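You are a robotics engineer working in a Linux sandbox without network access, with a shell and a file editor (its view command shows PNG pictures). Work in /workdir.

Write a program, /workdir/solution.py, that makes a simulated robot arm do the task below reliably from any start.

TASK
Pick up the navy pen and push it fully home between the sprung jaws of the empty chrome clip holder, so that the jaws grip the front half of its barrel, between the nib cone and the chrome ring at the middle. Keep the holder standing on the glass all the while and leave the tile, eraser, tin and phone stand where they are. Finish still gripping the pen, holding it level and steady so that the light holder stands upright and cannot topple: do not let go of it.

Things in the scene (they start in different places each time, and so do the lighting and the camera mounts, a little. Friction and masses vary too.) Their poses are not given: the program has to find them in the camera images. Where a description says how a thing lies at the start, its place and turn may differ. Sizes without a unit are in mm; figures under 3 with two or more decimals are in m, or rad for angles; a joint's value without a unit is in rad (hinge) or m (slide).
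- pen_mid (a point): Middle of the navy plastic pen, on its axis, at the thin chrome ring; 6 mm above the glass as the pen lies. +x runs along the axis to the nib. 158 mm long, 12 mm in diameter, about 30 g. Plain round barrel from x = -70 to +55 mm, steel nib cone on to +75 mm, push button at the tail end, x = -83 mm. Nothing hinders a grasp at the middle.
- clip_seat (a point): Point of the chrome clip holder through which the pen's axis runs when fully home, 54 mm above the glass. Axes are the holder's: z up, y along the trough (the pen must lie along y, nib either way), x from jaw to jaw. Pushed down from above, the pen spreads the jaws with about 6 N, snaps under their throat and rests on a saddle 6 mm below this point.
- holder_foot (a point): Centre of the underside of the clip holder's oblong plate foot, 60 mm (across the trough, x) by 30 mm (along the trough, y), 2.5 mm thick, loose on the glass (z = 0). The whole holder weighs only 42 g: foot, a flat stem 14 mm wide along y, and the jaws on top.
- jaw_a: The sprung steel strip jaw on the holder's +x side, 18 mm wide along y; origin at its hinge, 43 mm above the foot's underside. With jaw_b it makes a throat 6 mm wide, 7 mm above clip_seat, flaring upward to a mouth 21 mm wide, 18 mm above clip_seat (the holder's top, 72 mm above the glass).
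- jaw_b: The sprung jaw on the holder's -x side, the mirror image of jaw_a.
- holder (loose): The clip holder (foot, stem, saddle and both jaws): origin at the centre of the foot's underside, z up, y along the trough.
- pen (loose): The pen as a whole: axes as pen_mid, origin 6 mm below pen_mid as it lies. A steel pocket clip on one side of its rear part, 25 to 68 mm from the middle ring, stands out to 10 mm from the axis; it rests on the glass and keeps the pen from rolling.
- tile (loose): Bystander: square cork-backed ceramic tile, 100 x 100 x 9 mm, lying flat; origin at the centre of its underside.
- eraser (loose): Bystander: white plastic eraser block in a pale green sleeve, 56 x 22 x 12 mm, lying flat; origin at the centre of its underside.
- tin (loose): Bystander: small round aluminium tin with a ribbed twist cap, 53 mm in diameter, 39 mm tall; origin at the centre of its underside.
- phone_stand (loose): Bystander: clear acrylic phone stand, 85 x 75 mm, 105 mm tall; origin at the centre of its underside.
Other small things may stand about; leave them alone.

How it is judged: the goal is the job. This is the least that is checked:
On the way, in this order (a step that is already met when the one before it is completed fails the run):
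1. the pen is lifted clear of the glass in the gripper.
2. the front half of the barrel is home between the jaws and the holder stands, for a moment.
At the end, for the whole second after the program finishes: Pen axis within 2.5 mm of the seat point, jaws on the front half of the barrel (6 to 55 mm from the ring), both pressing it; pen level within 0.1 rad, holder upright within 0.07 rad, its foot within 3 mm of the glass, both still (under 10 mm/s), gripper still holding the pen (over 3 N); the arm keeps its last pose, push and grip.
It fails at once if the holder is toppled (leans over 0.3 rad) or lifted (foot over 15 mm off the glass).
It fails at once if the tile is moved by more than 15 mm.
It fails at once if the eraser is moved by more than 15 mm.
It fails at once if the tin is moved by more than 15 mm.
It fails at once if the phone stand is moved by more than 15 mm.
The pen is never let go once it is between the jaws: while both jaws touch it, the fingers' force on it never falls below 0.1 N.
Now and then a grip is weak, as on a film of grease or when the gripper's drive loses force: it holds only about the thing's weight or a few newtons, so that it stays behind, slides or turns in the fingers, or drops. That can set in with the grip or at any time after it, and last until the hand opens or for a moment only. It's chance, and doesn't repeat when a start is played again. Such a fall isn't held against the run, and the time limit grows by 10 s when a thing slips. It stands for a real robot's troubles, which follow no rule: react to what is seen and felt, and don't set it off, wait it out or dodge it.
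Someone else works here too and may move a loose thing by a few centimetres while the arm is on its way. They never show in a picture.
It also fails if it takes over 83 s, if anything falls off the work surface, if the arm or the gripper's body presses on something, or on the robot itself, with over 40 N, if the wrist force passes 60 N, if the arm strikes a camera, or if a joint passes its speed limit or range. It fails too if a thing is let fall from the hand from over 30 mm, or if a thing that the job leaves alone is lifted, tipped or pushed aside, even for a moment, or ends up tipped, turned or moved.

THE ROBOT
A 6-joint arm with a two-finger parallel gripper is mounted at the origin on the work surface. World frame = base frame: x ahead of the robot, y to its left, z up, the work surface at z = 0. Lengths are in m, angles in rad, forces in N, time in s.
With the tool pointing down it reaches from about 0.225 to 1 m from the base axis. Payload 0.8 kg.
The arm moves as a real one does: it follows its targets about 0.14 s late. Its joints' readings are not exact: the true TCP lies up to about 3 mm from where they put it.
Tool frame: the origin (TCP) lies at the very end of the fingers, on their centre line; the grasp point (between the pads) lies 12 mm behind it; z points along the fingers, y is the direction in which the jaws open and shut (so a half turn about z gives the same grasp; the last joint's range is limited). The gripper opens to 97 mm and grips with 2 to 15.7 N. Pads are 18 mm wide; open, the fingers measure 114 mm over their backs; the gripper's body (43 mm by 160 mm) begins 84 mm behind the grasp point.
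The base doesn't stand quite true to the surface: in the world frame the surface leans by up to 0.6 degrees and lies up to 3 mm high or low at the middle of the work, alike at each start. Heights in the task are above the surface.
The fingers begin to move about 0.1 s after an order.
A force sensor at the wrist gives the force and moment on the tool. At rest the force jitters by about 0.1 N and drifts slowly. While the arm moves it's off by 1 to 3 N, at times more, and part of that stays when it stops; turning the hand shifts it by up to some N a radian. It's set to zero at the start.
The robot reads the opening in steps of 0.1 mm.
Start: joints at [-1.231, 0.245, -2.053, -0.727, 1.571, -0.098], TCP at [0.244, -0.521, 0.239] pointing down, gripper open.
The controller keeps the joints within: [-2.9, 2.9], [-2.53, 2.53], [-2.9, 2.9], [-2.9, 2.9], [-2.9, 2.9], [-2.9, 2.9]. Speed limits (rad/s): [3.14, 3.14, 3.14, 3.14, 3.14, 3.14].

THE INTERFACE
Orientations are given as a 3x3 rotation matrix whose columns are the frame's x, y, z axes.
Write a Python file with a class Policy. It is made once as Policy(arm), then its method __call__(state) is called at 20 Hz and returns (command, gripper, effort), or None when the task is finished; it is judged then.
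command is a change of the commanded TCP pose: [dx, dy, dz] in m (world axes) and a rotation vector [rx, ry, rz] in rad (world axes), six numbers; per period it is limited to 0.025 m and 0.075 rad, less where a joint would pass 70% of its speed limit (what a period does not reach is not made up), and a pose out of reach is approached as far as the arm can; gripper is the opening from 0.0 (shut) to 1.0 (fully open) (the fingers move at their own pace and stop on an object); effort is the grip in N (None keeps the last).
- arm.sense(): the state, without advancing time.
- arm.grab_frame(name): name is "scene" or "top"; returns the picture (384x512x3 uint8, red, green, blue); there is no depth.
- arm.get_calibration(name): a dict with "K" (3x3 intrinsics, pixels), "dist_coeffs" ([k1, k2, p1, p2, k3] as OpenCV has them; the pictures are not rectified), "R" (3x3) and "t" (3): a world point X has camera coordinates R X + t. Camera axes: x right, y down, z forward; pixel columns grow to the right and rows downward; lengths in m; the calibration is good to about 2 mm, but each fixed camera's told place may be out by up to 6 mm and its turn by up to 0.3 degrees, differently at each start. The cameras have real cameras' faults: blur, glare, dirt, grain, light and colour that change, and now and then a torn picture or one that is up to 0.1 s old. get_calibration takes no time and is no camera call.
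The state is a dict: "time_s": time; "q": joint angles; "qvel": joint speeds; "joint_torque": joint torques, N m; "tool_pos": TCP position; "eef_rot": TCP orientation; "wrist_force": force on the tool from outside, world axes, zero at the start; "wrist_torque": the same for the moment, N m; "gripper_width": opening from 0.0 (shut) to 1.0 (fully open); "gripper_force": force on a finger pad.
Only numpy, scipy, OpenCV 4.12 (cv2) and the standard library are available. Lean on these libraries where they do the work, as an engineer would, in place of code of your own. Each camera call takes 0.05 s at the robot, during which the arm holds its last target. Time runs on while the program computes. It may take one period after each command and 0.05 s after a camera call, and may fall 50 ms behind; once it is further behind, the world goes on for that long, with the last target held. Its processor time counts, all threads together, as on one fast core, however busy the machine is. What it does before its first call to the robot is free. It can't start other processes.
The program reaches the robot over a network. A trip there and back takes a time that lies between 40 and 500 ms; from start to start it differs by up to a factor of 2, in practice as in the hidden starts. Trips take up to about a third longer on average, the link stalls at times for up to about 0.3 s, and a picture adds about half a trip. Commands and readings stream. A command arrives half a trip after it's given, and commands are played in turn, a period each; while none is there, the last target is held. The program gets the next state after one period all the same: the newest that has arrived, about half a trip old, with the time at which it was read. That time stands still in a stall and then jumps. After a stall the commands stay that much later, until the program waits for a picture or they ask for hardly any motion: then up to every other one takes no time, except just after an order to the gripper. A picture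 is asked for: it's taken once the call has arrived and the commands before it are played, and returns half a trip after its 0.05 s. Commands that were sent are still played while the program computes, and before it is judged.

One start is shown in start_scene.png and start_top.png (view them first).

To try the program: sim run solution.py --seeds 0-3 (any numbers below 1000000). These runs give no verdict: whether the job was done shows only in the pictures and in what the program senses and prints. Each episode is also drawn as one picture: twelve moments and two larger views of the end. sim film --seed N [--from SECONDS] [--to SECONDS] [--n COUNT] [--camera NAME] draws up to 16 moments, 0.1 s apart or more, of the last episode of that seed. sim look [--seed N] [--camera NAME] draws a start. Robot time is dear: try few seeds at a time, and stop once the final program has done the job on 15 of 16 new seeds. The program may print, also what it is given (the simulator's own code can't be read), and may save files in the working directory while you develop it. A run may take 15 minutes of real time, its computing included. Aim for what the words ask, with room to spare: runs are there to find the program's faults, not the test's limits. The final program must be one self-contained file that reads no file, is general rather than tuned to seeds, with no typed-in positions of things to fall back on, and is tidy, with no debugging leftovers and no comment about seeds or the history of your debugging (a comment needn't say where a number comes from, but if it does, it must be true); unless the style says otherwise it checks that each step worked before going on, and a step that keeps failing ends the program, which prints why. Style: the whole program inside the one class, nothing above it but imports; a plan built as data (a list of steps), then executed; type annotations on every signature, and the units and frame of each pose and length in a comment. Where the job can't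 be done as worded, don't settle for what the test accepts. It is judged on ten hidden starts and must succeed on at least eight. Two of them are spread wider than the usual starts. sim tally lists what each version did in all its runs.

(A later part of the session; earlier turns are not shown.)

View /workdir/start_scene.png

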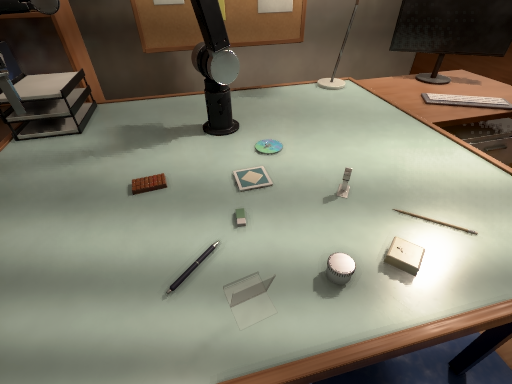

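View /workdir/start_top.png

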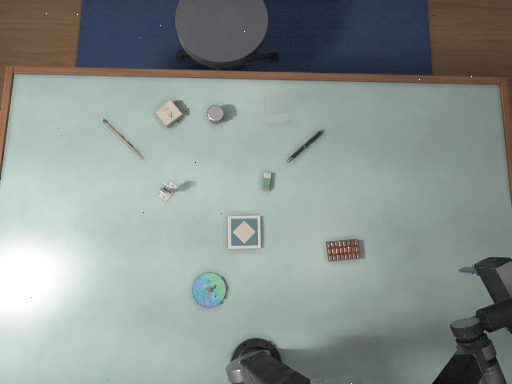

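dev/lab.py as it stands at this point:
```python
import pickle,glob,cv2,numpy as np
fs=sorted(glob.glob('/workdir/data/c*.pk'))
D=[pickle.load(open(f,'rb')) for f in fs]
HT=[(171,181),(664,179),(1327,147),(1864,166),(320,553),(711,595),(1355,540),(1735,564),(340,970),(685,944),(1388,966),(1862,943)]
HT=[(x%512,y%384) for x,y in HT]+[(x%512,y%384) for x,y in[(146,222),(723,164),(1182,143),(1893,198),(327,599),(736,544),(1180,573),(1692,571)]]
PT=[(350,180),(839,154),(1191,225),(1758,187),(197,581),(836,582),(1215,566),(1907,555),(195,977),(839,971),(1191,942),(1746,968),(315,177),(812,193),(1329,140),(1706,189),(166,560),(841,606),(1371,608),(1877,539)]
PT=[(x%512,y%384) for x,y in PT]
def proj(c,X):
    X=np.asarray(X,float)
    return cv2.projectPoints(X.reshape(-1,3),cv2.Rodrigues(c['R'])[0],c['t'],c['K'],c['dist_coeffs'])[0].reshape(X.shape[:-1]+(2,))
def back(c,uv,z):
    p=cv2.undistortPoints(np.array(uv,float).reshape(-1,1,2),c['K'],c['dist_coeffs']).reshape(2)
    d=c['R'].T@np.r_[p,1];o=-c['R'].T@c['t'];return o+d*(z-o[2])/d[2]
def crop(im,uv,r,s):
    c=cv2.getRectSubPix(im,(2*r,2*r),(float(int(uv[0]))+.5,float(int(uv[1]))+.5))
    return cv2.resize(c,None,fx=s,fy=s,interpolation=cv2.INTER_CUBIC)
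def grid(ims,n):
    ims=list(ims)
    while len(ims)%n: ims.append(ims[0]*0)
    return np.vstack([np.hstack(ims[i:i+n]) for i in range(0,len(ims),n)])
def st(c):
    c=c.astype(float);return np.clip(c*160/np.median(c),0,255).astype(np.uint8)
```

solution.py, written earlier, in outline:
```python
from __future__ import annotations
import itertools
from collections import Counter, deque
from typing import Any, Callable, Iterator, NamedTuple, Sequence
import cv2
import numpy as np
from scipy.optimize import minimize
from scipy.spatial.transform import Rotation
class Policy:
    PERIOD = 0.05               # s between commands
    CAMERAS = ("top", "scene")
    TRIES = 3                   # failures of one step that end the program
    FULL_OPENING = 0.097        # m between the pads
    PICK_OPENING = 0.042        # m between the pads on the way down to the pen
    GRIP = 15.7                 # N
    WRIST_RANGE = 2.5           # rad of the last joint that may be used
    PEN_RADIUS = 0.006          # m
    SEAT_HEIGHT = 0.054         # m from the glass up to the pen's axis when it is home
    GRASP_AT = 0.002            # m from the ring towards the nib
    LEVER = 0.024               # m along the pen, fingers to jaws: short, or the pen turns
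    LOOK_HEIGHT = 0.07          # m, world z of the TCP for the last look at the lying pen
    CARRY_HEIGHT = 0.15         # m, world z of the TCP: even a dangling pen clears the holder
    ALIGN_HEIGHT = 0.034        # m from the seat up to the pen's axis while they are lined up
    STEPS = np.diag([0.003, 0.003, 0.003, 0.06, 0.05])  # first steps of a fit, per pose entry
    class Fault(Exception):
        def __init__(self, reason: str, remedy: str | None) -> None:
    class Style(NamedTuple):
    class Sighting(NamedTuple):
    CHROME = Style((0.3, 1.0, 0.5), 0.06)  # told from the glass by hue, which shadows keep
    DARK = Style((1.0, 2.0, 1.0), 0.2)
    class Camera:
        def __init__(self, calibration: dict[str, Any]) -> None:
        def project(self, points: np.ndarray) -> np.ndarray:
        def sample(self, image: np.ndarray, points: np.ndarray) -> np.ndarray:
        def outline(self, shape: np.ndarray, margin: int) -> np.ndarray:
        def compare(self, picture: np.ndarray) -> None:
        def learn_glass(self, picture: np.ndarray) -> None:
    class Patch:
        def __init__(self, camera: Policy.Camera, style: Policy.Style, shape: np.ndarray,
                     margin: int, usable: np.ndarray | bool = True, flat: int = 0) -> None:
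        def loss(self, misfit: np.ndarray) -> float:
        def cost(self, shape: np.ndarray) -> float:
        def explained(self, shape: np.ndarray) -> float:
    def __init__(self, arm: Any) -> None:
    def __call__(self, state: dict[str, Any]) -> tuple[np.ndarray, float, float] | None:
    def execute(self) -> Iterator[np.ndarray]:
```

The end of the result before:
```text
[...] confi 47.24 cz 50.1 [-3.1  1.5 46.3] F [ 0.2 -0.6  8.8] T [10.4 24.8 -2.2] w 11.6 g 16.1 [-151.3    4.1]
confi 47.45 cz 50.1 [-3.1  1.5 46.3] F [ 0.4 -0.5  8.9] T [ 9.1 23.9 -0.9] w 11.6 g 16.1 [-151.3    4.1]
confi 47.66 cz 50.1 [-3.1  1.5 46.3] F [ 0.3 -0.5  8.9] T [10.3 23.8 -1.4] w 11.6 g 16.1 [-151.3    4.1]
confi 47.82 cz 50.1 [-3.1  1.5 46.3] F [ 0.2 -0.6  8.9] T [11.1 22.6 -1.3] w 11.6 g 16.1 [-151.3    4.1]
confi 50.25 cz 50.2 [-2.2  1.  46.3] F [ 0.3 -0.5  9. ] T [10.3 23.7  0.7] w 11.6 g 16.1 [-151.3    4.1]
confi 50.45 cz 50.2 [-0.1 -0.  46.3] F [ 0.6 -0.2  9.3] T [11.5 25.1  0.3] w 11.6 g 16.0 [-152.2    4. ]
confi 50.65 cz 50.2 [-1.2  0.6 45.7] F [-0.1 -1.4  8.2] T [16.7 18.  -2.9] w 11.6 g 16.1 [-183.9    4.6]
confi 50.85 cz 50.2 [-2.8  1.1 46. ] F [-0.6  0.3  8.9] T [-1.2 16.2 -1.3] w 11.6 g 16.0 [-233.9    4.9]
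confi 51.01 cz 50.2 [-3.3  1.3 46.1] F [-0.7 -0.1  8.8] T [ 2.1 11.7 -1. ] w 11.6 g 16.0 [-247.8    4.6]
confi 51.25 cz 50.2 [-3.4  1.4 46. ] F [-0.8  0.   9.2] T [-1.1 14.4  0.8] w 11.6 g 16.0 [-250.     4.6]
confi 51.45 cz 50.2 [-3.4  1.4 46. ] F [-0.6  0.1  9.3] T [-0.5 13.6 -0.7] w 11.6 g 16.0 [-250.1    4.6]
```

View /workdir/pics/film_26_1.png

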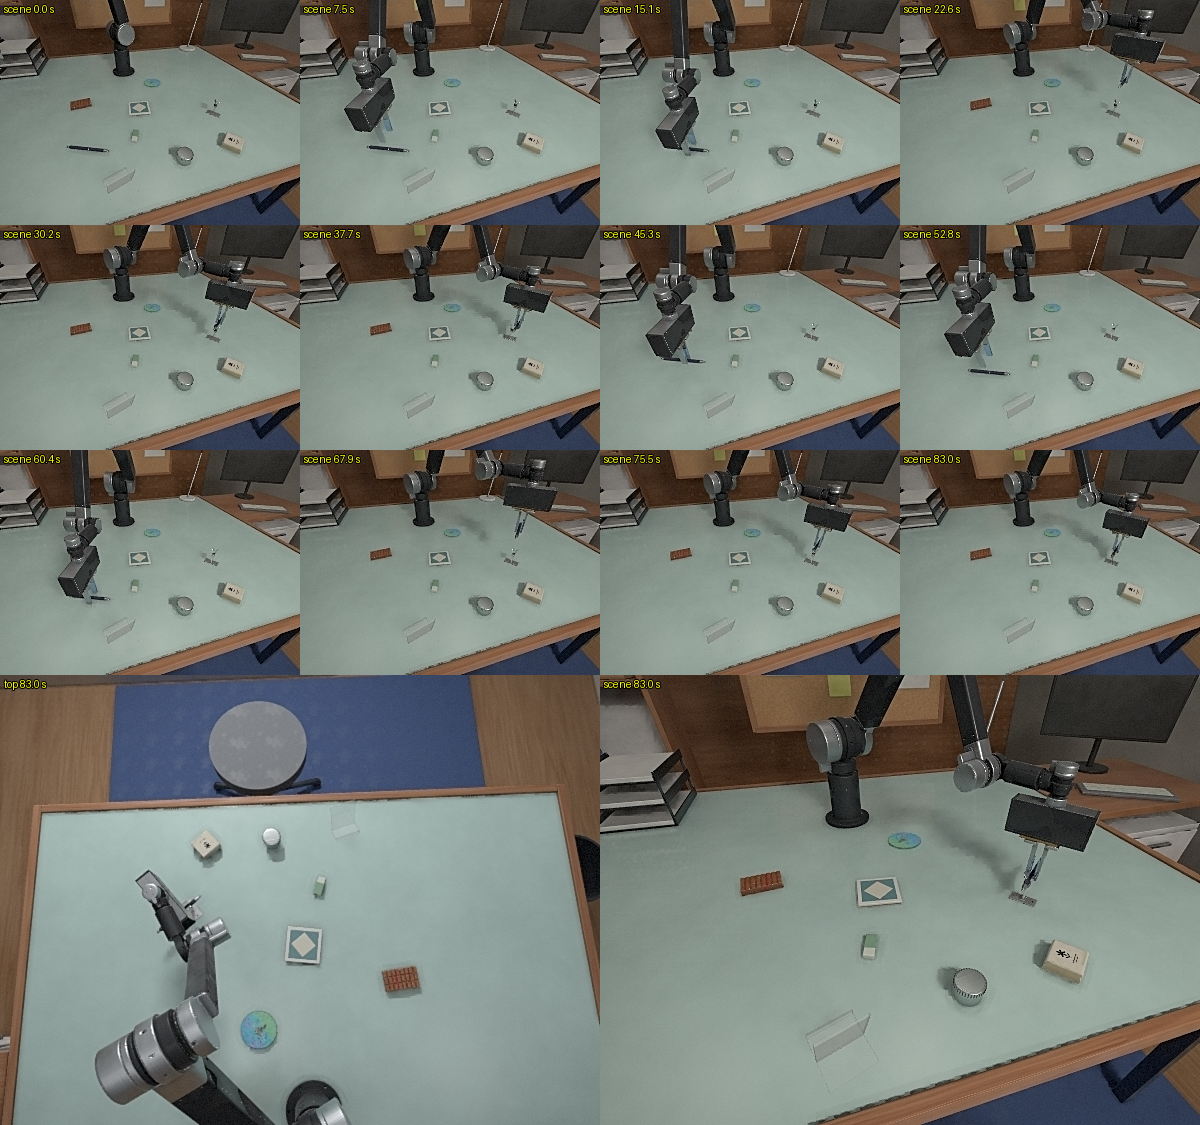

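```bash
cd /workdir; cat > dev/l3.py <<'E'
import sys,pickle,numpy as np
np.set_printoptions(precision=1,suppress=True,linewidth=220)
L=pickle.load(open('/workdir/logs/%s.pk'%sys.argv[1],'rb'));a,b=map(float,sys.argv[2:4]);q0=None
for i,x in enumerate(L['log']):
    s=x[-1];p=x[1]
    if a<s['time_s']<b and i%int(sys.argv[4])==0:
        if q0 is None: q0=s['q'];t0=s['joint_torque'];p0=p.copy();print(q0*1000,t0)
        print('%.2f'%s['time_s'],(p-p0)*1e3,(s['tool_pos']-p0[:3])*1e3,'dq',(s['q']-q0)*1e3,'tau',s['joint_torque']-t0,'F',s['wrist_force'])
E
python3 dev/l3.py r16287357 37.5 43 2; python3 dev/l3.py r16287378 19 21.7 1
```

```bash
cd /workdir; sim film --seed 1 --from 30.5 --to 35 --n 16; sim film --seed 2 --from 37.5 --to 43 --n 16
```

```text
[  449.2   626.5 -2124.7 -1166.   1595.2  1044.1] [ 4.7 -8.7  3.3 -2.4  0.3 -0.2]
37.57 [0. 0. 0. 0. 0.] [ 0.2 -0.7  1.6] dq [0. 0. 0. 0. 0. 0.] tau [0. 0. 0. 0. 0. 0.] F [ 0.1 -0.  -0.8]
37.67 [ 0.   0.  -0.2  0.   0. ] [ 0.2 -0.7  1.3] dq [ 0.   0.5  0.  -0.5  0.  -0. ] tau [0.2 0.1 0.  0.  0.  0. ] F [ 0.3 -0.  -0.9]
37.77 [ 0.   0.  -0.4  0.   0. ] [ 0.2 -0.6  1.2] dq [-0.   0.9  0.  -1.   0.  -0. ] tau [ 0.3  0.1 -0.   0.   0.  -0. ] F [ 0.1 -0.1 -0.8]
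37.88 [ 0.   0.  -0.6  0.   0. ] [ 0.2 -0.6  1. ] dq [ 0.   1.4  0.  -1.5  0.   0. ] tau [ 0.4  0.1  0.   0.  -0.   0. ] F [-0.1 -0.2 -0.9]
37.98 [ 0.   0.  -0.8  0.   0. ] [ 0.3 -0.6  0.8] dq [-0.   1.8  0.  -2.   0.  -0. ] tau [ 0.5  0.  -0.   0.   0.   0. ] F [-0.1  0.2 -1.2]
38.05 [ 0.  0. -1.  0.  0.] [ 0.3 -0.6  0.6] dq [ 0.   2.2  0.  -2.3  0.  -0. ] tau [ 0.7  0.  -0.1  0.  -0.  -0. ] F [-0.  -0.1 -0.8]
38.18 [ 0.   0.  -1.2  0.   0. ] [ 0.3 -0.6  0.4] dq [ 0.   2.7  0.  -2.9  0.   0. ] tau [ 0.8  0.1 -0.1  0.  -0.   0. ] F [-0.1 -0.1 -0.9]
38.27 [ 0.   0.  -1.4  0.   0. ] [ 0.3 -0.6  0.2] dq [ 0.   3.1  0.  -3.4  0.   0. ] tau [ 1.   0.  -0.1  0.   0.  -0. ] F [-0.2 -0.4 -0.8]
38.38 [ 0.   0.  -1.6  0.   0. ] [ 0.3 -0.6  0. ] dq [ 0.   3.6  0.  -4.  -0.   0. ] tau [ 0.7  0.1 -0.2  0.1 -0.   0. ] F [-0.1 -0.2 -0.6]
38.44 [ 0.   0.  -1.8  0.   0. ] [ 0.2 -0.4 -0.1] dq [ 0.4  3.8  0.  -4.3 -0.   0. ] tau [-0.   0.3 -0.2  0.1  0.   0. ] F [-0.3 -0.3 -0.6]
38.57 [ 0.  0. -2.  0.  0.] [ 0.2 -0.2 -0.2] dq [ 0.8  4.3  0.  -4.9 -0.   0. ] tau [-0.1  0.6 -0.2  0.1  0.   0. ] F [-0.2 -0.5  0.1]
38.66 [ 0.   0.  -2.2  0.   0. ] [ 0.2 -0.1 -0.3] dq [ 0.8  4.6  0.  -5.4  0.   0. ] tau [-0.2  0.8 -0.3  0.2 -0.   0. ] F [-0.2 -0.4  0.7]
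38.77 [ 0.   0.  -2.3  0.   0. ] [ 0.2 -0.1 -0.5] dq [ 0.8  5.   0.1 -6.   0.   0. ] tau [-0.5  1.1 -0.4  0.3  0.   0. ] F [-0.4 -0.2  1.1]
38.88 [ 0.   0.  -2.3  0.   0. ] [ 0.3 -0.1 -0.7] dq [ 0.8  5.5  0.1 -6.6  0.   0. ] tau [-0.8  1.4 -0.5  0.4 -0.   0. ] F [-0.6 -0.2  1.7]
38.96 [ 0.   0.  -2.3  0.   0. ] [ 0.3 -0.1 -0.8] dq [ 0.8  5.8  0.1 -7.   0.   0. ] tau [-1.   1.7 -0.6  0.4 -0.   0. ] F [-0.7  0.2  2.1]
39.08 [ 0.   0.  -2.3  0.   0. ] [ 0.3 -0.1 -1. ] dq [ 0.8  6.2  0.1 -7.6  0.   0. ] tau [-1.3  2.  -0.7  0.5 -0.   0. ] F [-0.6 -0.1  3.4]
39.17 [ 0.   0.  -2.3  0.   0. ] [ 0.4 -0.1 -1. ] dq [ 0.8  6.4  0.1 -7.7  0.   0. ] tau [-1.5  2.5 -0.8  0.6 -0.   0. ] F [-0.7 -0.3  4. ]
39.25 [ 0.   0.  -2.3  0.   0. ] [ 0.4 -0.1 -1.1] dq [ 0.8  6.4  0.1 -7.8  0.   0. ] tau [-1.7  2.6 -0.9  0.7  0.   0. ] F [-0.8 -0.1  4.3]
39.33 [ 0.   0.  -2.3  0.   0. ] [ 0.4 -0.1 -1.1] dq [ 0.8  6.5  0.1 -7.8  0.   0. ] tau [-1.9  2.8 -1.   0.7  0.   0. ] F [-0.9 -0.1  4.5]
41.64 [ 0.   0.  -1.7  0.  -7. ] [ 0.3 -0.1 -1.2] dq [ 0.8  6.6  0.1 -7.8  0.   0. ] tau [-2.4  3.2 -1.2  0.9 -0.   0. ] F [-1.  -0.1  5.4]
41.76 [  0.1   0.   -0.5   0.  -21.5] [ 0.3 -0.1 -1.2] dq [ 0.8  6.6  0.1 -7.8  0.   0. ] tau [-2.4  3.2 -1.2  0.9 -0.   0. ] F [-1.1 -0.1  5.3]
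41.84 [  0.2   0.    0.6   0.  -33.4] [ 0.3 -0.1 -1.2] dq [ 0.8  6.6  0.1 -7.8  0.   0. ] tau [-2.5  3.  -1.1  1.  -0.  -0. ] F [-1.  -0.1  5.3]
41.93 [  0.2   0.    0.7   0.  -35.4] [ 0.3 -0.  -1.2] dq [ 0.8  6.6  0.1 -7.8  0.4  0. ] tau [-4.9  0.1 -0.2  2.1  0.3 -0.1] F [-0.4 -1.1  5.3]
42.05 [  0.2   0.    0.7   0.  -35.4] [-1.6  1.  -2. ] dq [ 0.6  6.5  0.3 -1.   8.8 -3.6] tau [-9.7 -7.6  2.4  3.3  0.3 -0.1] F [ 0.8 -0.5  8.5]
42.15 [  0.2   0.    0.7   0.  -35.4] [-2.6  1.4 -2.7] dq [-1.7  6.5  3.2 10.7 19.1 -7.4] tau [ -8.9 -13.    1.3   3.3   0.2  -0.1] F [ 1.6 -0.2  9. ]
42.24 [  0.2   0.    0.7   0.  -35.4] [-2.6  1.4 -3. ] dq [-3.7  6.5  5.5 17.9 24.9 -9.7] tau [ -8.5 -14.5   1.1   3.4   0.3  -0.1] F [ 1.  -0.7  9.7]
42.33 [  0.2   0.    0.7   0.  -35.4] [-2.6  1.4 -3.1] dq [ -4.6   6.5   6.5  20.9  27.5 -10.7] tau [ -8.6 -14.7   1.1   3.4   0.2  -0.1] F [ 1.2 -0.5  9.8]
42.41 [  0.2   0.    0.7   0.  -35.4] [-2.6  1.4 -3.1] dq [ -4.9   6.5   6.8  21.7  28.2 -11. ] tau [ -8.7 -14.8   1.1   3.4   0.2  -0. ] F [ 1.3 -0.2  9.8]
42.52 [  0.2   0.    0.7   0.  -35.4] [-2.7  1.5 -3.1] dq [ -4.9   6.5   6.8  22.2  28.7 -11.1] tau [ -8.7 -14.8   1.2   3.4   0.2  -0. ] F [ 1.1 -0.5  9.7]
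42.62 [  0.2   0.    0.7   0.  -35.4] [-2.7  1.5 -3.1] dq [ -4.9   6.5   6.8  22.3  28.8 -11.2] tau [ -8.7 -14.8   1.2   3.4   0.2  -0.1] F [ 1.2 -0.3  9.7]
42.73 [  0.2   0.    0.7   0.  -35.4] [-2.7  1.5 -3.1] dq [ -4.9   6.5   6.8  22.3  28.8 -11.2] tau [ -8.7 -14.8   1.2   3.5   0.3  -0. ] F [ 1.2 -0.3  9.7]
42.80 [  0.2   0.    0.7   0.  -35.4] [-2.7  1.5 -3.1] dq [ -4.9   6.5   6.8  22.3  28.8 -11.2] tau [ -8.7 -14.8   1.2   3.5   0.2  -0. ] F [ 1.2 -0.5  9.8]
42.95 [  0.2   0.    0.6   0.  -35.4] [-2.7  1.5 -3.1] dq [ -4.9   6.5   6.8  22.3  28.8 -11.2] tau [ -8.7 -14.8   1.1   3.5   0.3  -0.1] F [ 1.3 -0.4  9.7]
[  441.2   715.4 -2293.7 -1440.3  1570.4   166.5] [-0.6 -7.6  6.  -2.3 -0.2 -0.2]
19.15 [0. 0. 0. 0. 0.] [ 0.2 -0.6  2.7] dq [0. 0. 0. 0. 0. 0.] tau [0. 0. 0. 0. 0. 0.] F [-0.1  0.4  0.2]
19.20 [ 0.   0.  -0.1  0.   0. ] [ 0.2 -0.6  2.5] dq [-0.   0.4  0.  -0.4 -0.   0. ] tau [ 0. -0. -0.  0. -0.  0.] F [-0.3  0.4  0.1]
19.25 [ 0.   0.  -0.3  0.   0. ] [ 0.2 -0.6  2.4] dq [-0.   0.8  0.1 -0.7 -0.  -0. ] tau [ 0.1 -0.   0.   0.  -0.   0. ] F [-0.2  0.4  0.2]
19.30 [ 0.   0.  -0.4  0.   0. ] [ 0.2 -0.6  2.2] dq [-0.   1.2  0.1 -1.1 -0.  -0. ] tau [ 0.1 -0.  -0.   0.  -0.   0. ] F [0.  0.4 0.2]
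19.34 [ 0.   0.  -0.6  0.   0. ] [ 0.2 -0.6  2.1] dq [ 0.   1.6  0.1 -1.4 -0.   0. ] tau [ 0.1 -0.  -0.   0.  -0.   0. ] F [-0.   0.3  0.1]
19.34 [ 0.   0.  -0.7  0.   0. ] [ 0.2 -0.6  2.1] dq [ 0.   1.6  0.1 -1.4 -0.   0. ] tau [ 0.1 -0.  -0.   0.  -0.   0. ] F [-0.   0.3  0.1]
19.35 [ 0.   0.  -0.9  0.   0. ] [ 0.2 -0.6  2.1] dq [-0.   1.6  0.1 -1.5 -0.  -0. ] tau [ 0.1 -0.  -0.   0.  -0.   0. ] F [-0.1  0.3  0.1]
19.40 [ 0.   0.  -1.1  0.   0. ] [ 0.2 -0.6  1.9] dq [ 0.   2.   0.2 -1.8  0.  -0. ] tau [ 0.2 -0.  -0.   0.   0.   0. ] F [0.  0.4 0.1]
19.45 [ 0.   0.  -1.2  0.   0. ] [ 0.2 -0.6  1.8] dq [ 0.   2.4  0.2 -2.2  0.  -0. ] tau [ 0.2 -0.  -0.   0.  -0.   0. ] F [ 0.1  0.5 -0. ]
19.58 [ 0.   0.  -0.5  0.   0. ] [ 0.2 -0.6  1.7] dq [ 0.   3.   0.1 -3.3 -0.1  0.1] tau [0.3 2.  0.1 0.  0.  0. ] F [-3.9 -0.8  5.8]
19.65 [0.  0.  1.1 0.  0. ] [ 0.3 -0.6  1.6] dq [ 0.   3.1  0.  -3.7 -0.1  0.2] tau [0.3 2.8 0.1 0.  0.  0. ] F [-5.8 -1.8  8.8]
19.70 [0.  0.  3.2 0.  0. ] [ 0.3 -0.6  1.6] dq [ 0.   3.1 -0.  -3.9 -0.1  0.2] tau [ 0.3  3.5  0.1 -0.   0.   0. ] F [-7.3 -2.4 10.8]
19.73 [0.  0.  5.4 0.  0. ] [ 0.3 -0.6  1.6] dq [ 0.   3.2 -0.1 -4.1 -0.1  0.2] tau [ 0.3  3.9  0.2 -0.   0.   0. ] F [-8.3 -2.9 12.2]
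19.78 [0. 0. 7. 0. 0.] [ 0.3 -0.6  1.6] dq [ 0.1  3.3 -0.1 -4.4 -0.2  0.2] tau [ 0.3  4.5  0.2 -0.1  0.  -0. ] F [-9.7 -3.4 14.2]
19.83 [0.  0.  7.7 0.  0. ] [ 0.3 -0.6  1.6] dq [ 0.1  3.3 -0.2 -4.6 -0.2  0.2] tau [ 0.3  5.1  0.2 -0.1 -0.   0. ] F [-11.1  -4.   16.1]
19.85 [0.  0.  7.3 0.  0. ] [ 0.3 -0.6  1.6] dq [ 0.1  3.3 -0.2 -4.7 -0.2  0.2] tau [ 0.3  5.4  0.2 -0.1  0.   0. ] F [-11.6  -4.4  16.8]
19.90 [0.  0.  6.4 0.  0. ] [ 0.3 -0.6  1.6] dq [ 0.1  3.4 -0.2 -5.  -0.2  0.2] tau [ 0.3  6.   0.3 -0.1  0.   0. ] F [-13.1  -4.8  18.7]
19.95 [0.  0.  5.2 0.  0. ] [ 0.3 -0.6  1.6] dq [ 0.1  3.5 -0.3 -5.2 -0.2  0.2] tau [ 0.3  6.6  0.3 -0.2 -0.   0. ] F [-14.2  -5.5  20.7]
20.02 [0.  0.  3.9 0.  0. ] [ 0.3 -0.6  1.6] dq [ 0.1  3.6 -0.4 -5.6 -0.2  0.2] tau [ 0.4  7.4  0.3 -0.2  0.   0. ] F [-16.3  -6.4  23.4]
20.07 [0. 0. 3. 0. 0.] [ 0.3 -0.6  1.6] dq [ 0.1  3.6 -0.4 -5.9 -0.3  0.2] tau [ 0.3  8.1  0.4 -0.3  0.   0. ] F [-17.6  -7.1  25.5]
20.13 [0.  0.  2.7 0.  0. ] [ 0.3 -0.6  1.6] dq [ 0.1  3.7 -0.5 -6.  -0.3  0.2] tau [ 0.4  6.3  0.3 -0.2  0.   0. ] F [-18.5  -7.4  26.3]
20.18 [0.  0.  2.7 0.  0. ] [ 0.3 -0.6  1.6] dq [ 0.1  3.7 -0.5 -6.  -0.3  0.2] tau [0.3 0.  0.1 0.3 0.  0. ] F [-18.6  -7.4  26.3]
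20.25 [0.  0.  2.7 0.  0. ] [ 0.3 -0.6  1.6] dq [ 0.1  3.6 -0.4 -5.9 -0.3  0.2] tau [  0.3 -13.1  -0.2   1.7   0.    0. ] F [-18.2  -7.3  27.2]
20.30 [0.  0.  2.7 0.  0. ] [ 0.2 -0.6  1.6] dq [ 0.   3.   0.1 -3.5 -0.1  0.1] tau [  0.3 -17.7  -0.5   1.9   0.    0. ] F [-5.6 -1.8  9.3]
20.32 [0.  0.  2.7 0.  0. ] [ 0.2 -0.6  1.7] dq [-0.   2.5  0.3 -1.6  0.   0. ] tau [  0.3 -21.   -0.6   2.   -0.    0. ] F [1.  0.5 0.8]
20.34 [0.  0.  2.7 0.  0. ] [-0.1 -0.7  1.7] dq [-0.   2.   0.2 -0.1 -0.  -0. ] tau [  0.3 -22.1  -0.7   1.8  -0.    0. ] F [ 0.1 -0.3 -0. ]
20.39 [0.  0.  2.7 0.  0. ] [-0.5 -0.9  2.1] dq [ 0.  -0.   0.2  4.4  0.   0. ] tau [  0.4 -22.7  -1.    1.6   0.    0. ] F [-0.   0.3 -0.7]
20.44 [0.  0.  2.7 0.  0. ] [-0.5 -0.9  3.1] dq [ 0.  -2.7  0.2  7.5  0.   0. ] tau [  0.4 -20.4  -1.1   1.6  -0.    0. ] F [0.  0.3 0.2]
20.45 [0.  0.  2.7 0.  0. ] [-0.4 -0.9  3.3] dq [ 0.  -3.2  0.2  7.8  0.  -0. ] tau [  0.4 -20.   -1.2   1.6  -0.   -0. ] F [-0.   0.1  0.2]
20.50 [0.  0.  2.7 0.  0. ] [-0.2 -0.7  4.2] dq [ 0.  -5.3  0.2  8.8 -0.  -0. ] tau [  0.5 -18.3  -1.3   1.7   0.    0. ] F [-0.   0.6 -0.1]
20.55 [0.  0.  2.7 0.  0. ] [ 0.  -0.7  4.6] dq [ 0.  -6.1  0.2  8.8  0.  -0. ] tau [  0.5 -18.   -1.3   1.4   0.    0. ] F [ 0.  -0.  -0.1]
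20.69 [0.  0.  2.7 0.  0. ] [ 0.3 -0.5  4.8] dq [-0.  -6.1  0.2  7.3  0.  -0. ] tau [ 0.6 -8.  -1.3 -0.   0.   0. ] F [ 0.5  0.4 -0.7]
20.70 [0.  0.  2.7 0.  0. ] [ 0.4 -0.5  4.9] dq [ 0.  -6.1  0.2  6.9 -0.  -0. ] tau [ 0.6 -7.7 -1.3  0.   0.   0. ] F [ 0.4  0.6 -0.4]
20.72 [0.  0.  2.7 0.  0. ] [ 0.5 -0.4  5. ] dq [-0.  -6.1  0.2  6.1 -0.  -0. ] tau [ 0.6 -7.2 -1.4  0.1  0.   0. ] F [ 0.2  0.3 -0.3]
20.77 [0.  0.  2.7 0.  0. ] [ 0.8 -0.3  5.2] dq [ 0.  -6.   0.2  4.7 -0.  -0. ] tau [ 0.6 -5.8 -1.4  0.   0.   0. ] F [ 0.1  0.2 -0.1]
20.82 [0.  0.  2.7 0.  0. ] [ 1.  -0.2  5.3] dq [ 0.  -6.1  0.2  3.8 -0.  -0. ] tau [ 0.7 -4.4 -1.5  0.   0.   0. ] F [-0.3  0.1 -0. ]
20.95 [0.  0.  2.7 0.  0. ] [ 1.2 -0.1  5.5] dq [ 0.  -6.1  0.2  2.6 -0.   0. ] tau [ 0.8 -0.4 -1.6  0.   0.   0. ] F [-0.1 -0.1 -0.1]
21.00 [0.  0.  2.7 0.  0. ] [ 1.2 -0.1  5.5] dq [ 0.  -6.   0.2  2.4 -0.  -0. ] tau [ 0.9  1.1 -1.7  0.   0.   0. ] F [-0.1  0.1 -0.1]
21.05 [0.  0.  2.7 0.  0. ] [ 1.2 -0.1  5.6] dq [ 0.  -6.   0.2  2.3 -0.  -0. ] tau [ 0.9  1.6 -1.7  0.   0.   0. ] F [-0.1  0.3  0.2]
21.10 [0.  0.  2.7 0.  0. ] [ 1.1 -0.1  5.2] dq [ 0.  -5.4  0.2  2.2  0.  -0. ] tau [ 0.9  0.4 -1.8  0.   0.   0. ] F [ 0.1  0.5 -0.1]
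21.15 [0.  0.  2.7 0.  0. ] [ 0.9 -0.2  4.8] dq [-0.  -4.5  0.2  2.2 -0.  -0. ] tau [ 1.  -0.1 -1.9 -0.   0.  -0. ] F [-0.4 -0.  -0. ]
21.19 [0.  0.  2.7 0.  0. ] [ 0.8 -0.3  4.5] dq [ 0.  -3.9  0.2  2.2  0.   0. ] tau [ 1.  -0.3 -1.9 -0.   0.  -0. ] F [-0.5  0.2 -0. ]
21.19 [0.  0.  2.7 0.  0. ] [ 0.8 -0.3  4.5] dq [ 0.  -3.9  0.2  2.2  0.   0. ] tau [ 1.  -0.3 -1.9 -0.   0.  -0. ] F [-0.5  0.2 -0. ]
21.20 [0.  0.  2.7 0.  0. ] [ 0.8 -0.3  4.4] dq [-0.  -3.8  0.2  2.2  0.  -0. ] tau [ 1.  -0.3 -1.9 -0.   0.   0. ] F [-0.6  0.2  0. ]
21.25 [0.  0.  2.7 0.  0. ] [ 0.7 -0.4  4.1] dq [ 0.  -3.2  0.2  2.2  0.  -0. ] tau [ 1.1 -0.3 -2.  -0.   0.1  0. ] F [-0.5  0.3 -0.1]
21.30 [0.  0.  2.7 0.  0. ] [ 0.6 -0.4  3.9] dq [ 0.  -2.8  0.2  2.2  0.  -0. ] tau [ 1.1 -0.2 -2.1 -0.1  0.   0. ] F [-0.3  0.5 -0.2]
21.44 [0.  0.  2.7 0.  0. ] [ 0.4 -0.5  3.6] dq [-0.  -2.3  0.2  2.2 -0.  -0. ] tau [ 1.2 -0.1 -2.2 -0.1  0.   0. ] F [-0.1  0.1 -0.2]
21.48 [0.  0.  2.7 0.  0. ] [ 0.5 -0.4  3.6] dq [-0.  -2.2  0.2  1.8  0.  -0. ] tau [ 1.2 -0.1 -2.3  0.   0.  -0. ] F [-0.1  0.2  0. ]
21.53 [0.  0.  2.7 0.  0. ] [ 0.5 -0.4  3.6] dq [ 0.  -2.1  0.2  1.7  0.   0. ] tau [ 1.3 -0.1 -2.4  0.   0.   0. ] F [-0.   0.2  0. ]
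21.56 [0.  0.  2.7 0.  0. ] [ 0.5 -0.4  3.6] dq [ 0.  -2.1  0.2  1.7 -0.  -0. ] tau [ 1.3 -0.1 -2.4  0.   0.   0. ] F [-0.1  0.1 -0.1]
21.57 [0.  0.  2.7 0.  0. ] [ 0.5 -0.4  3.6] dq [ 0.  -2.1  0.2  1.7 -0.   0. ] tau [ 1.3 -0.1 -2.4  0.   0.1  0. ] F [-0.2  0.1 -0.1]
21.62 [0.  0.  2.7 0.  0. ] [ 0.5 -0.4  3.6] dq [-0.  -2.1  0.2  1.7 -0.  -0. ] tau [ 1.4 -0.1 -2.5  0.   0.   0. ] F [-0.   0.2 -0. ]
21.68 [0.  0.  2.7 0.  0. ] [ 0.5 -0.4  3.6] dq [ 0.  -2.   0.2  1.7 -0.  -0. ] tau [ 1.4 -0.1 -2.6  0.   0.   0. ] F [-0.   0.1  0. ]
```

```text
picture: /workdir/pics/part_0_1.png
picture: /workdir/pics/part_1_2.png
```

View /workdir/pics/part_0_1.png

View /workdir/pics/part_1_2.png

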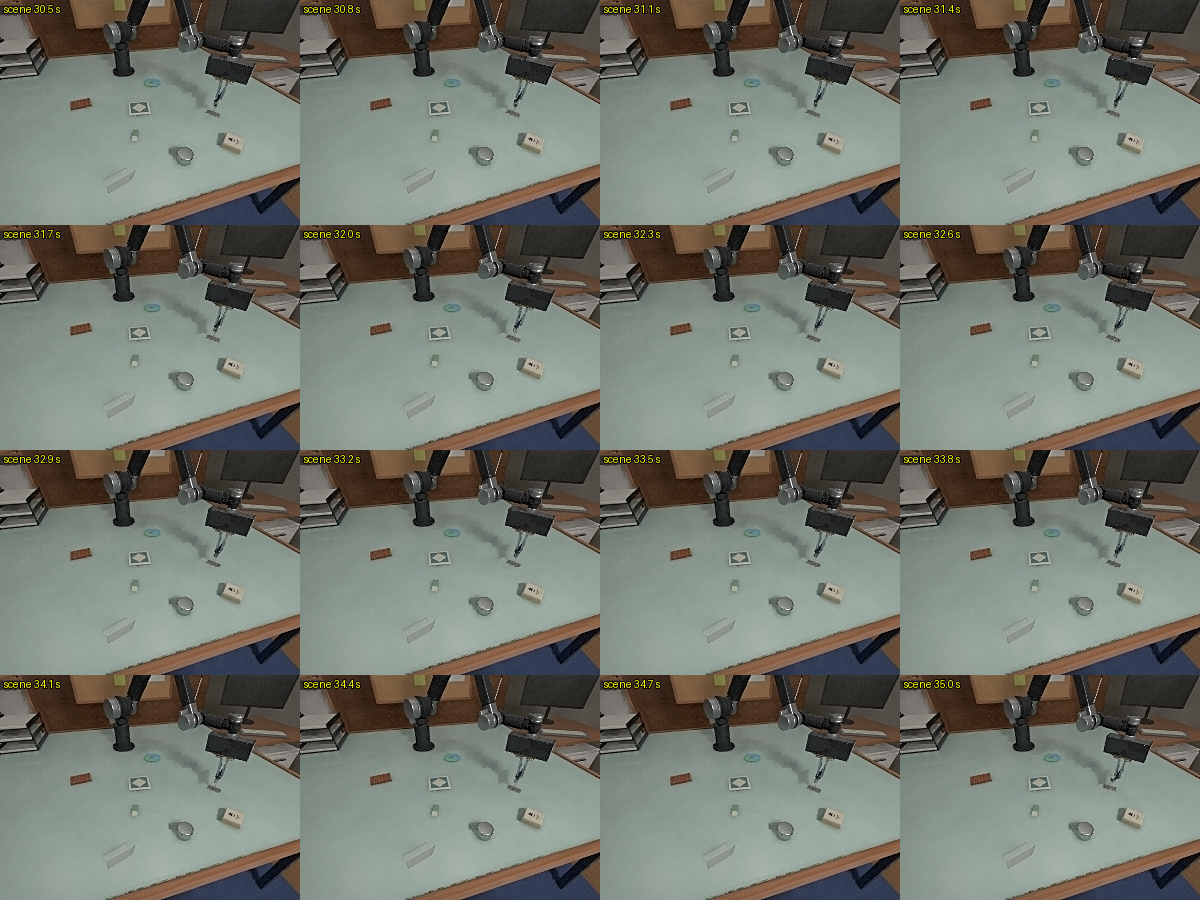

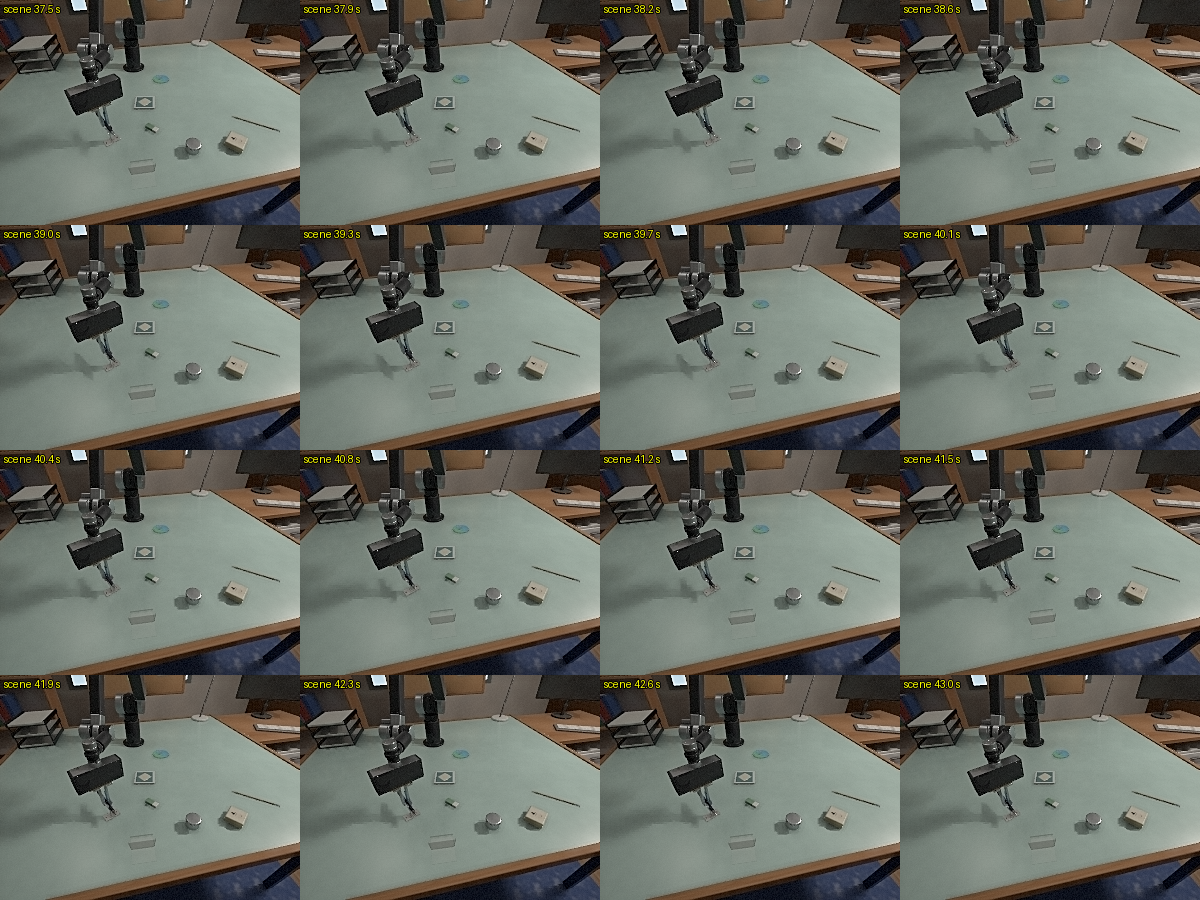

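```bash
cd /workdir; cat > dev/off.py <<'E'
import sys,pickle,copy,numpy as np,cv2;sys.path.insert(0,'/workdir')
from solution import Policy
from lab import grid
np.set_printoptions(precision=1,suppress=True,linewidth=200)
class Arm:
    def __init__(s,L): s.L=L
    def get_calibration(s,n): return s.L['cal'][n]
    def sense(s): return s.L['log'][0][-1]
def looks(f):
    L=pickle.load(open(f,'rb'));P=Policy(Arm(L));pics=L['pics']
    for i,(tag,n,p,a) in enumerate(pics):
        c=P.cameras[n];P.__dict__.update(copy.deepcopy(a));p=p.astype(np.float32);c.pic=p
        if tag=='survey': c.eye=c.told_eye;c.learn_glass(p)
        else: c.eye=c.told_eye+P.shifts['pen' if tag=='reach_pen' else 'holder'].get(n,0);c.compare(p)
        if n=='scene': yield tag,P,L
def over(c,shape,X,r=32,s=7,used=None):
    uv=c.project(X).astype(int);im=c.pic[...,::-1]*150/np.median(c.pic)
    if used is not None:
        m=np.zeros(used.size,bool);m.flat[used.used]=1;M=np.zeros(im.shape[:2],bool);M[used.corner[1]:used.corner[1]+used.size[0],used.corner[0]:used.corner[0]+used.size[1]]=m;im=im+(~M)[...,None]*np.array([35,0,0])
    im=cv2.getRectSubPix(np.clip(im,0,255).astype(np.uint8),(2*r+1,2*r+1),tuple(map(float,uv)));im=cv2.resize(im,None,fx=s,fy=s,interpolation=cv2.INTER_CUBIC)
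    for q in c.project(shape): cv2.polylines(im,[cv2.convexHull((((q-uv+r+.5)*s-.5)*16).astype(np.int32))],True,(0,0,255),1,16,4)
    return im
def lever(L):
    S=[x[-1] for x in L['log'] if x[0] in('press_home','push')]
    if len(S)<60: return
    R=S[40]['eef_rot'];F=np.array([s['wrist_force']@R for s in S]);T=np.array([s['wrist_torque']@R for s in S]);fz=-F[:,2];fz-=fz[25:45].mean()
    k=np.argmax(fz[45:]>1)+45;b=slice(k-22,k-3);w=slice(k,k+18);d=lambda x:x[w].mean()-x[b].mean()
    return 'lever %.1f fx %.2f fy %.2f fz %.2f'%(abs(d(T[:,1])-.18*d(F[:,0]))/d(fz)*1e3,d(F[:,0]),d(F[:,1]),d(fz))
if __name__=='__main__':
  a=[]
  for f in sys.argv[1:]:
    for tag,P,L in looks('/workdir/logs/r%s.pk'%f):
        if tag=='line_up':
            P.measure_hand(P.CAMERAS);print(f,P.dbg_hand*1e3,P.hand_error*1e3,P.in_hand*1e3);v,sh=P.dbg_pen
            im=[over(p.camera,sh[12:],P.state['tool_pos'],used=p) for p in v]
        if tag=='confirm_seated' and im:
            P.holder=P.measure_holder().pose;P.measure_pen(P.CAMERAS);v,sh=P.dbg_pen;im+=[over(p.camera,sh[12:],P.state['tool_pos'],used=p) for p in v];a+=(im*2)[:4];im=[]
    print(lever(L))
  cv2.imwrite('/workdir/pics/p.png',grid(a,4))
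E
cd dev; python3 off.py 16287221 16287378 16287357; python3 -c "
from off import *
print(lever(pickle.load(open('../logs/e15530894.pk','rb'))))"
```

View /workdir/pics/p.png

```text
16287221 [-3.4 -4.7  1. ] [-4.1 -4.8  1. ] [-6.8  2.  10.5]
lever 23.7 fx 0.08 fy 0.17 fz 2.66
16287378 [ 2.8 -0.3  1.4] [2.8 0.4 1.7] [1.  2.4 7.3]
lever 28.3 fx 0.08 fy 0.07 fz 2.28
16287357 [ 1.1 -4.   0.7] [-0.6 -3.6 -0.2] [-0.8  2.6 24.6]
16287357 [ 1.1 -3.9  0.7] [-0.5 -4.3  0. ] [-1.3  2.6 30.3]
lever 14.7 fx 0.06 fy -0.10 fz 2.37
lever 12.9 fx 0.07 fy 0.03 fz 2.44
```

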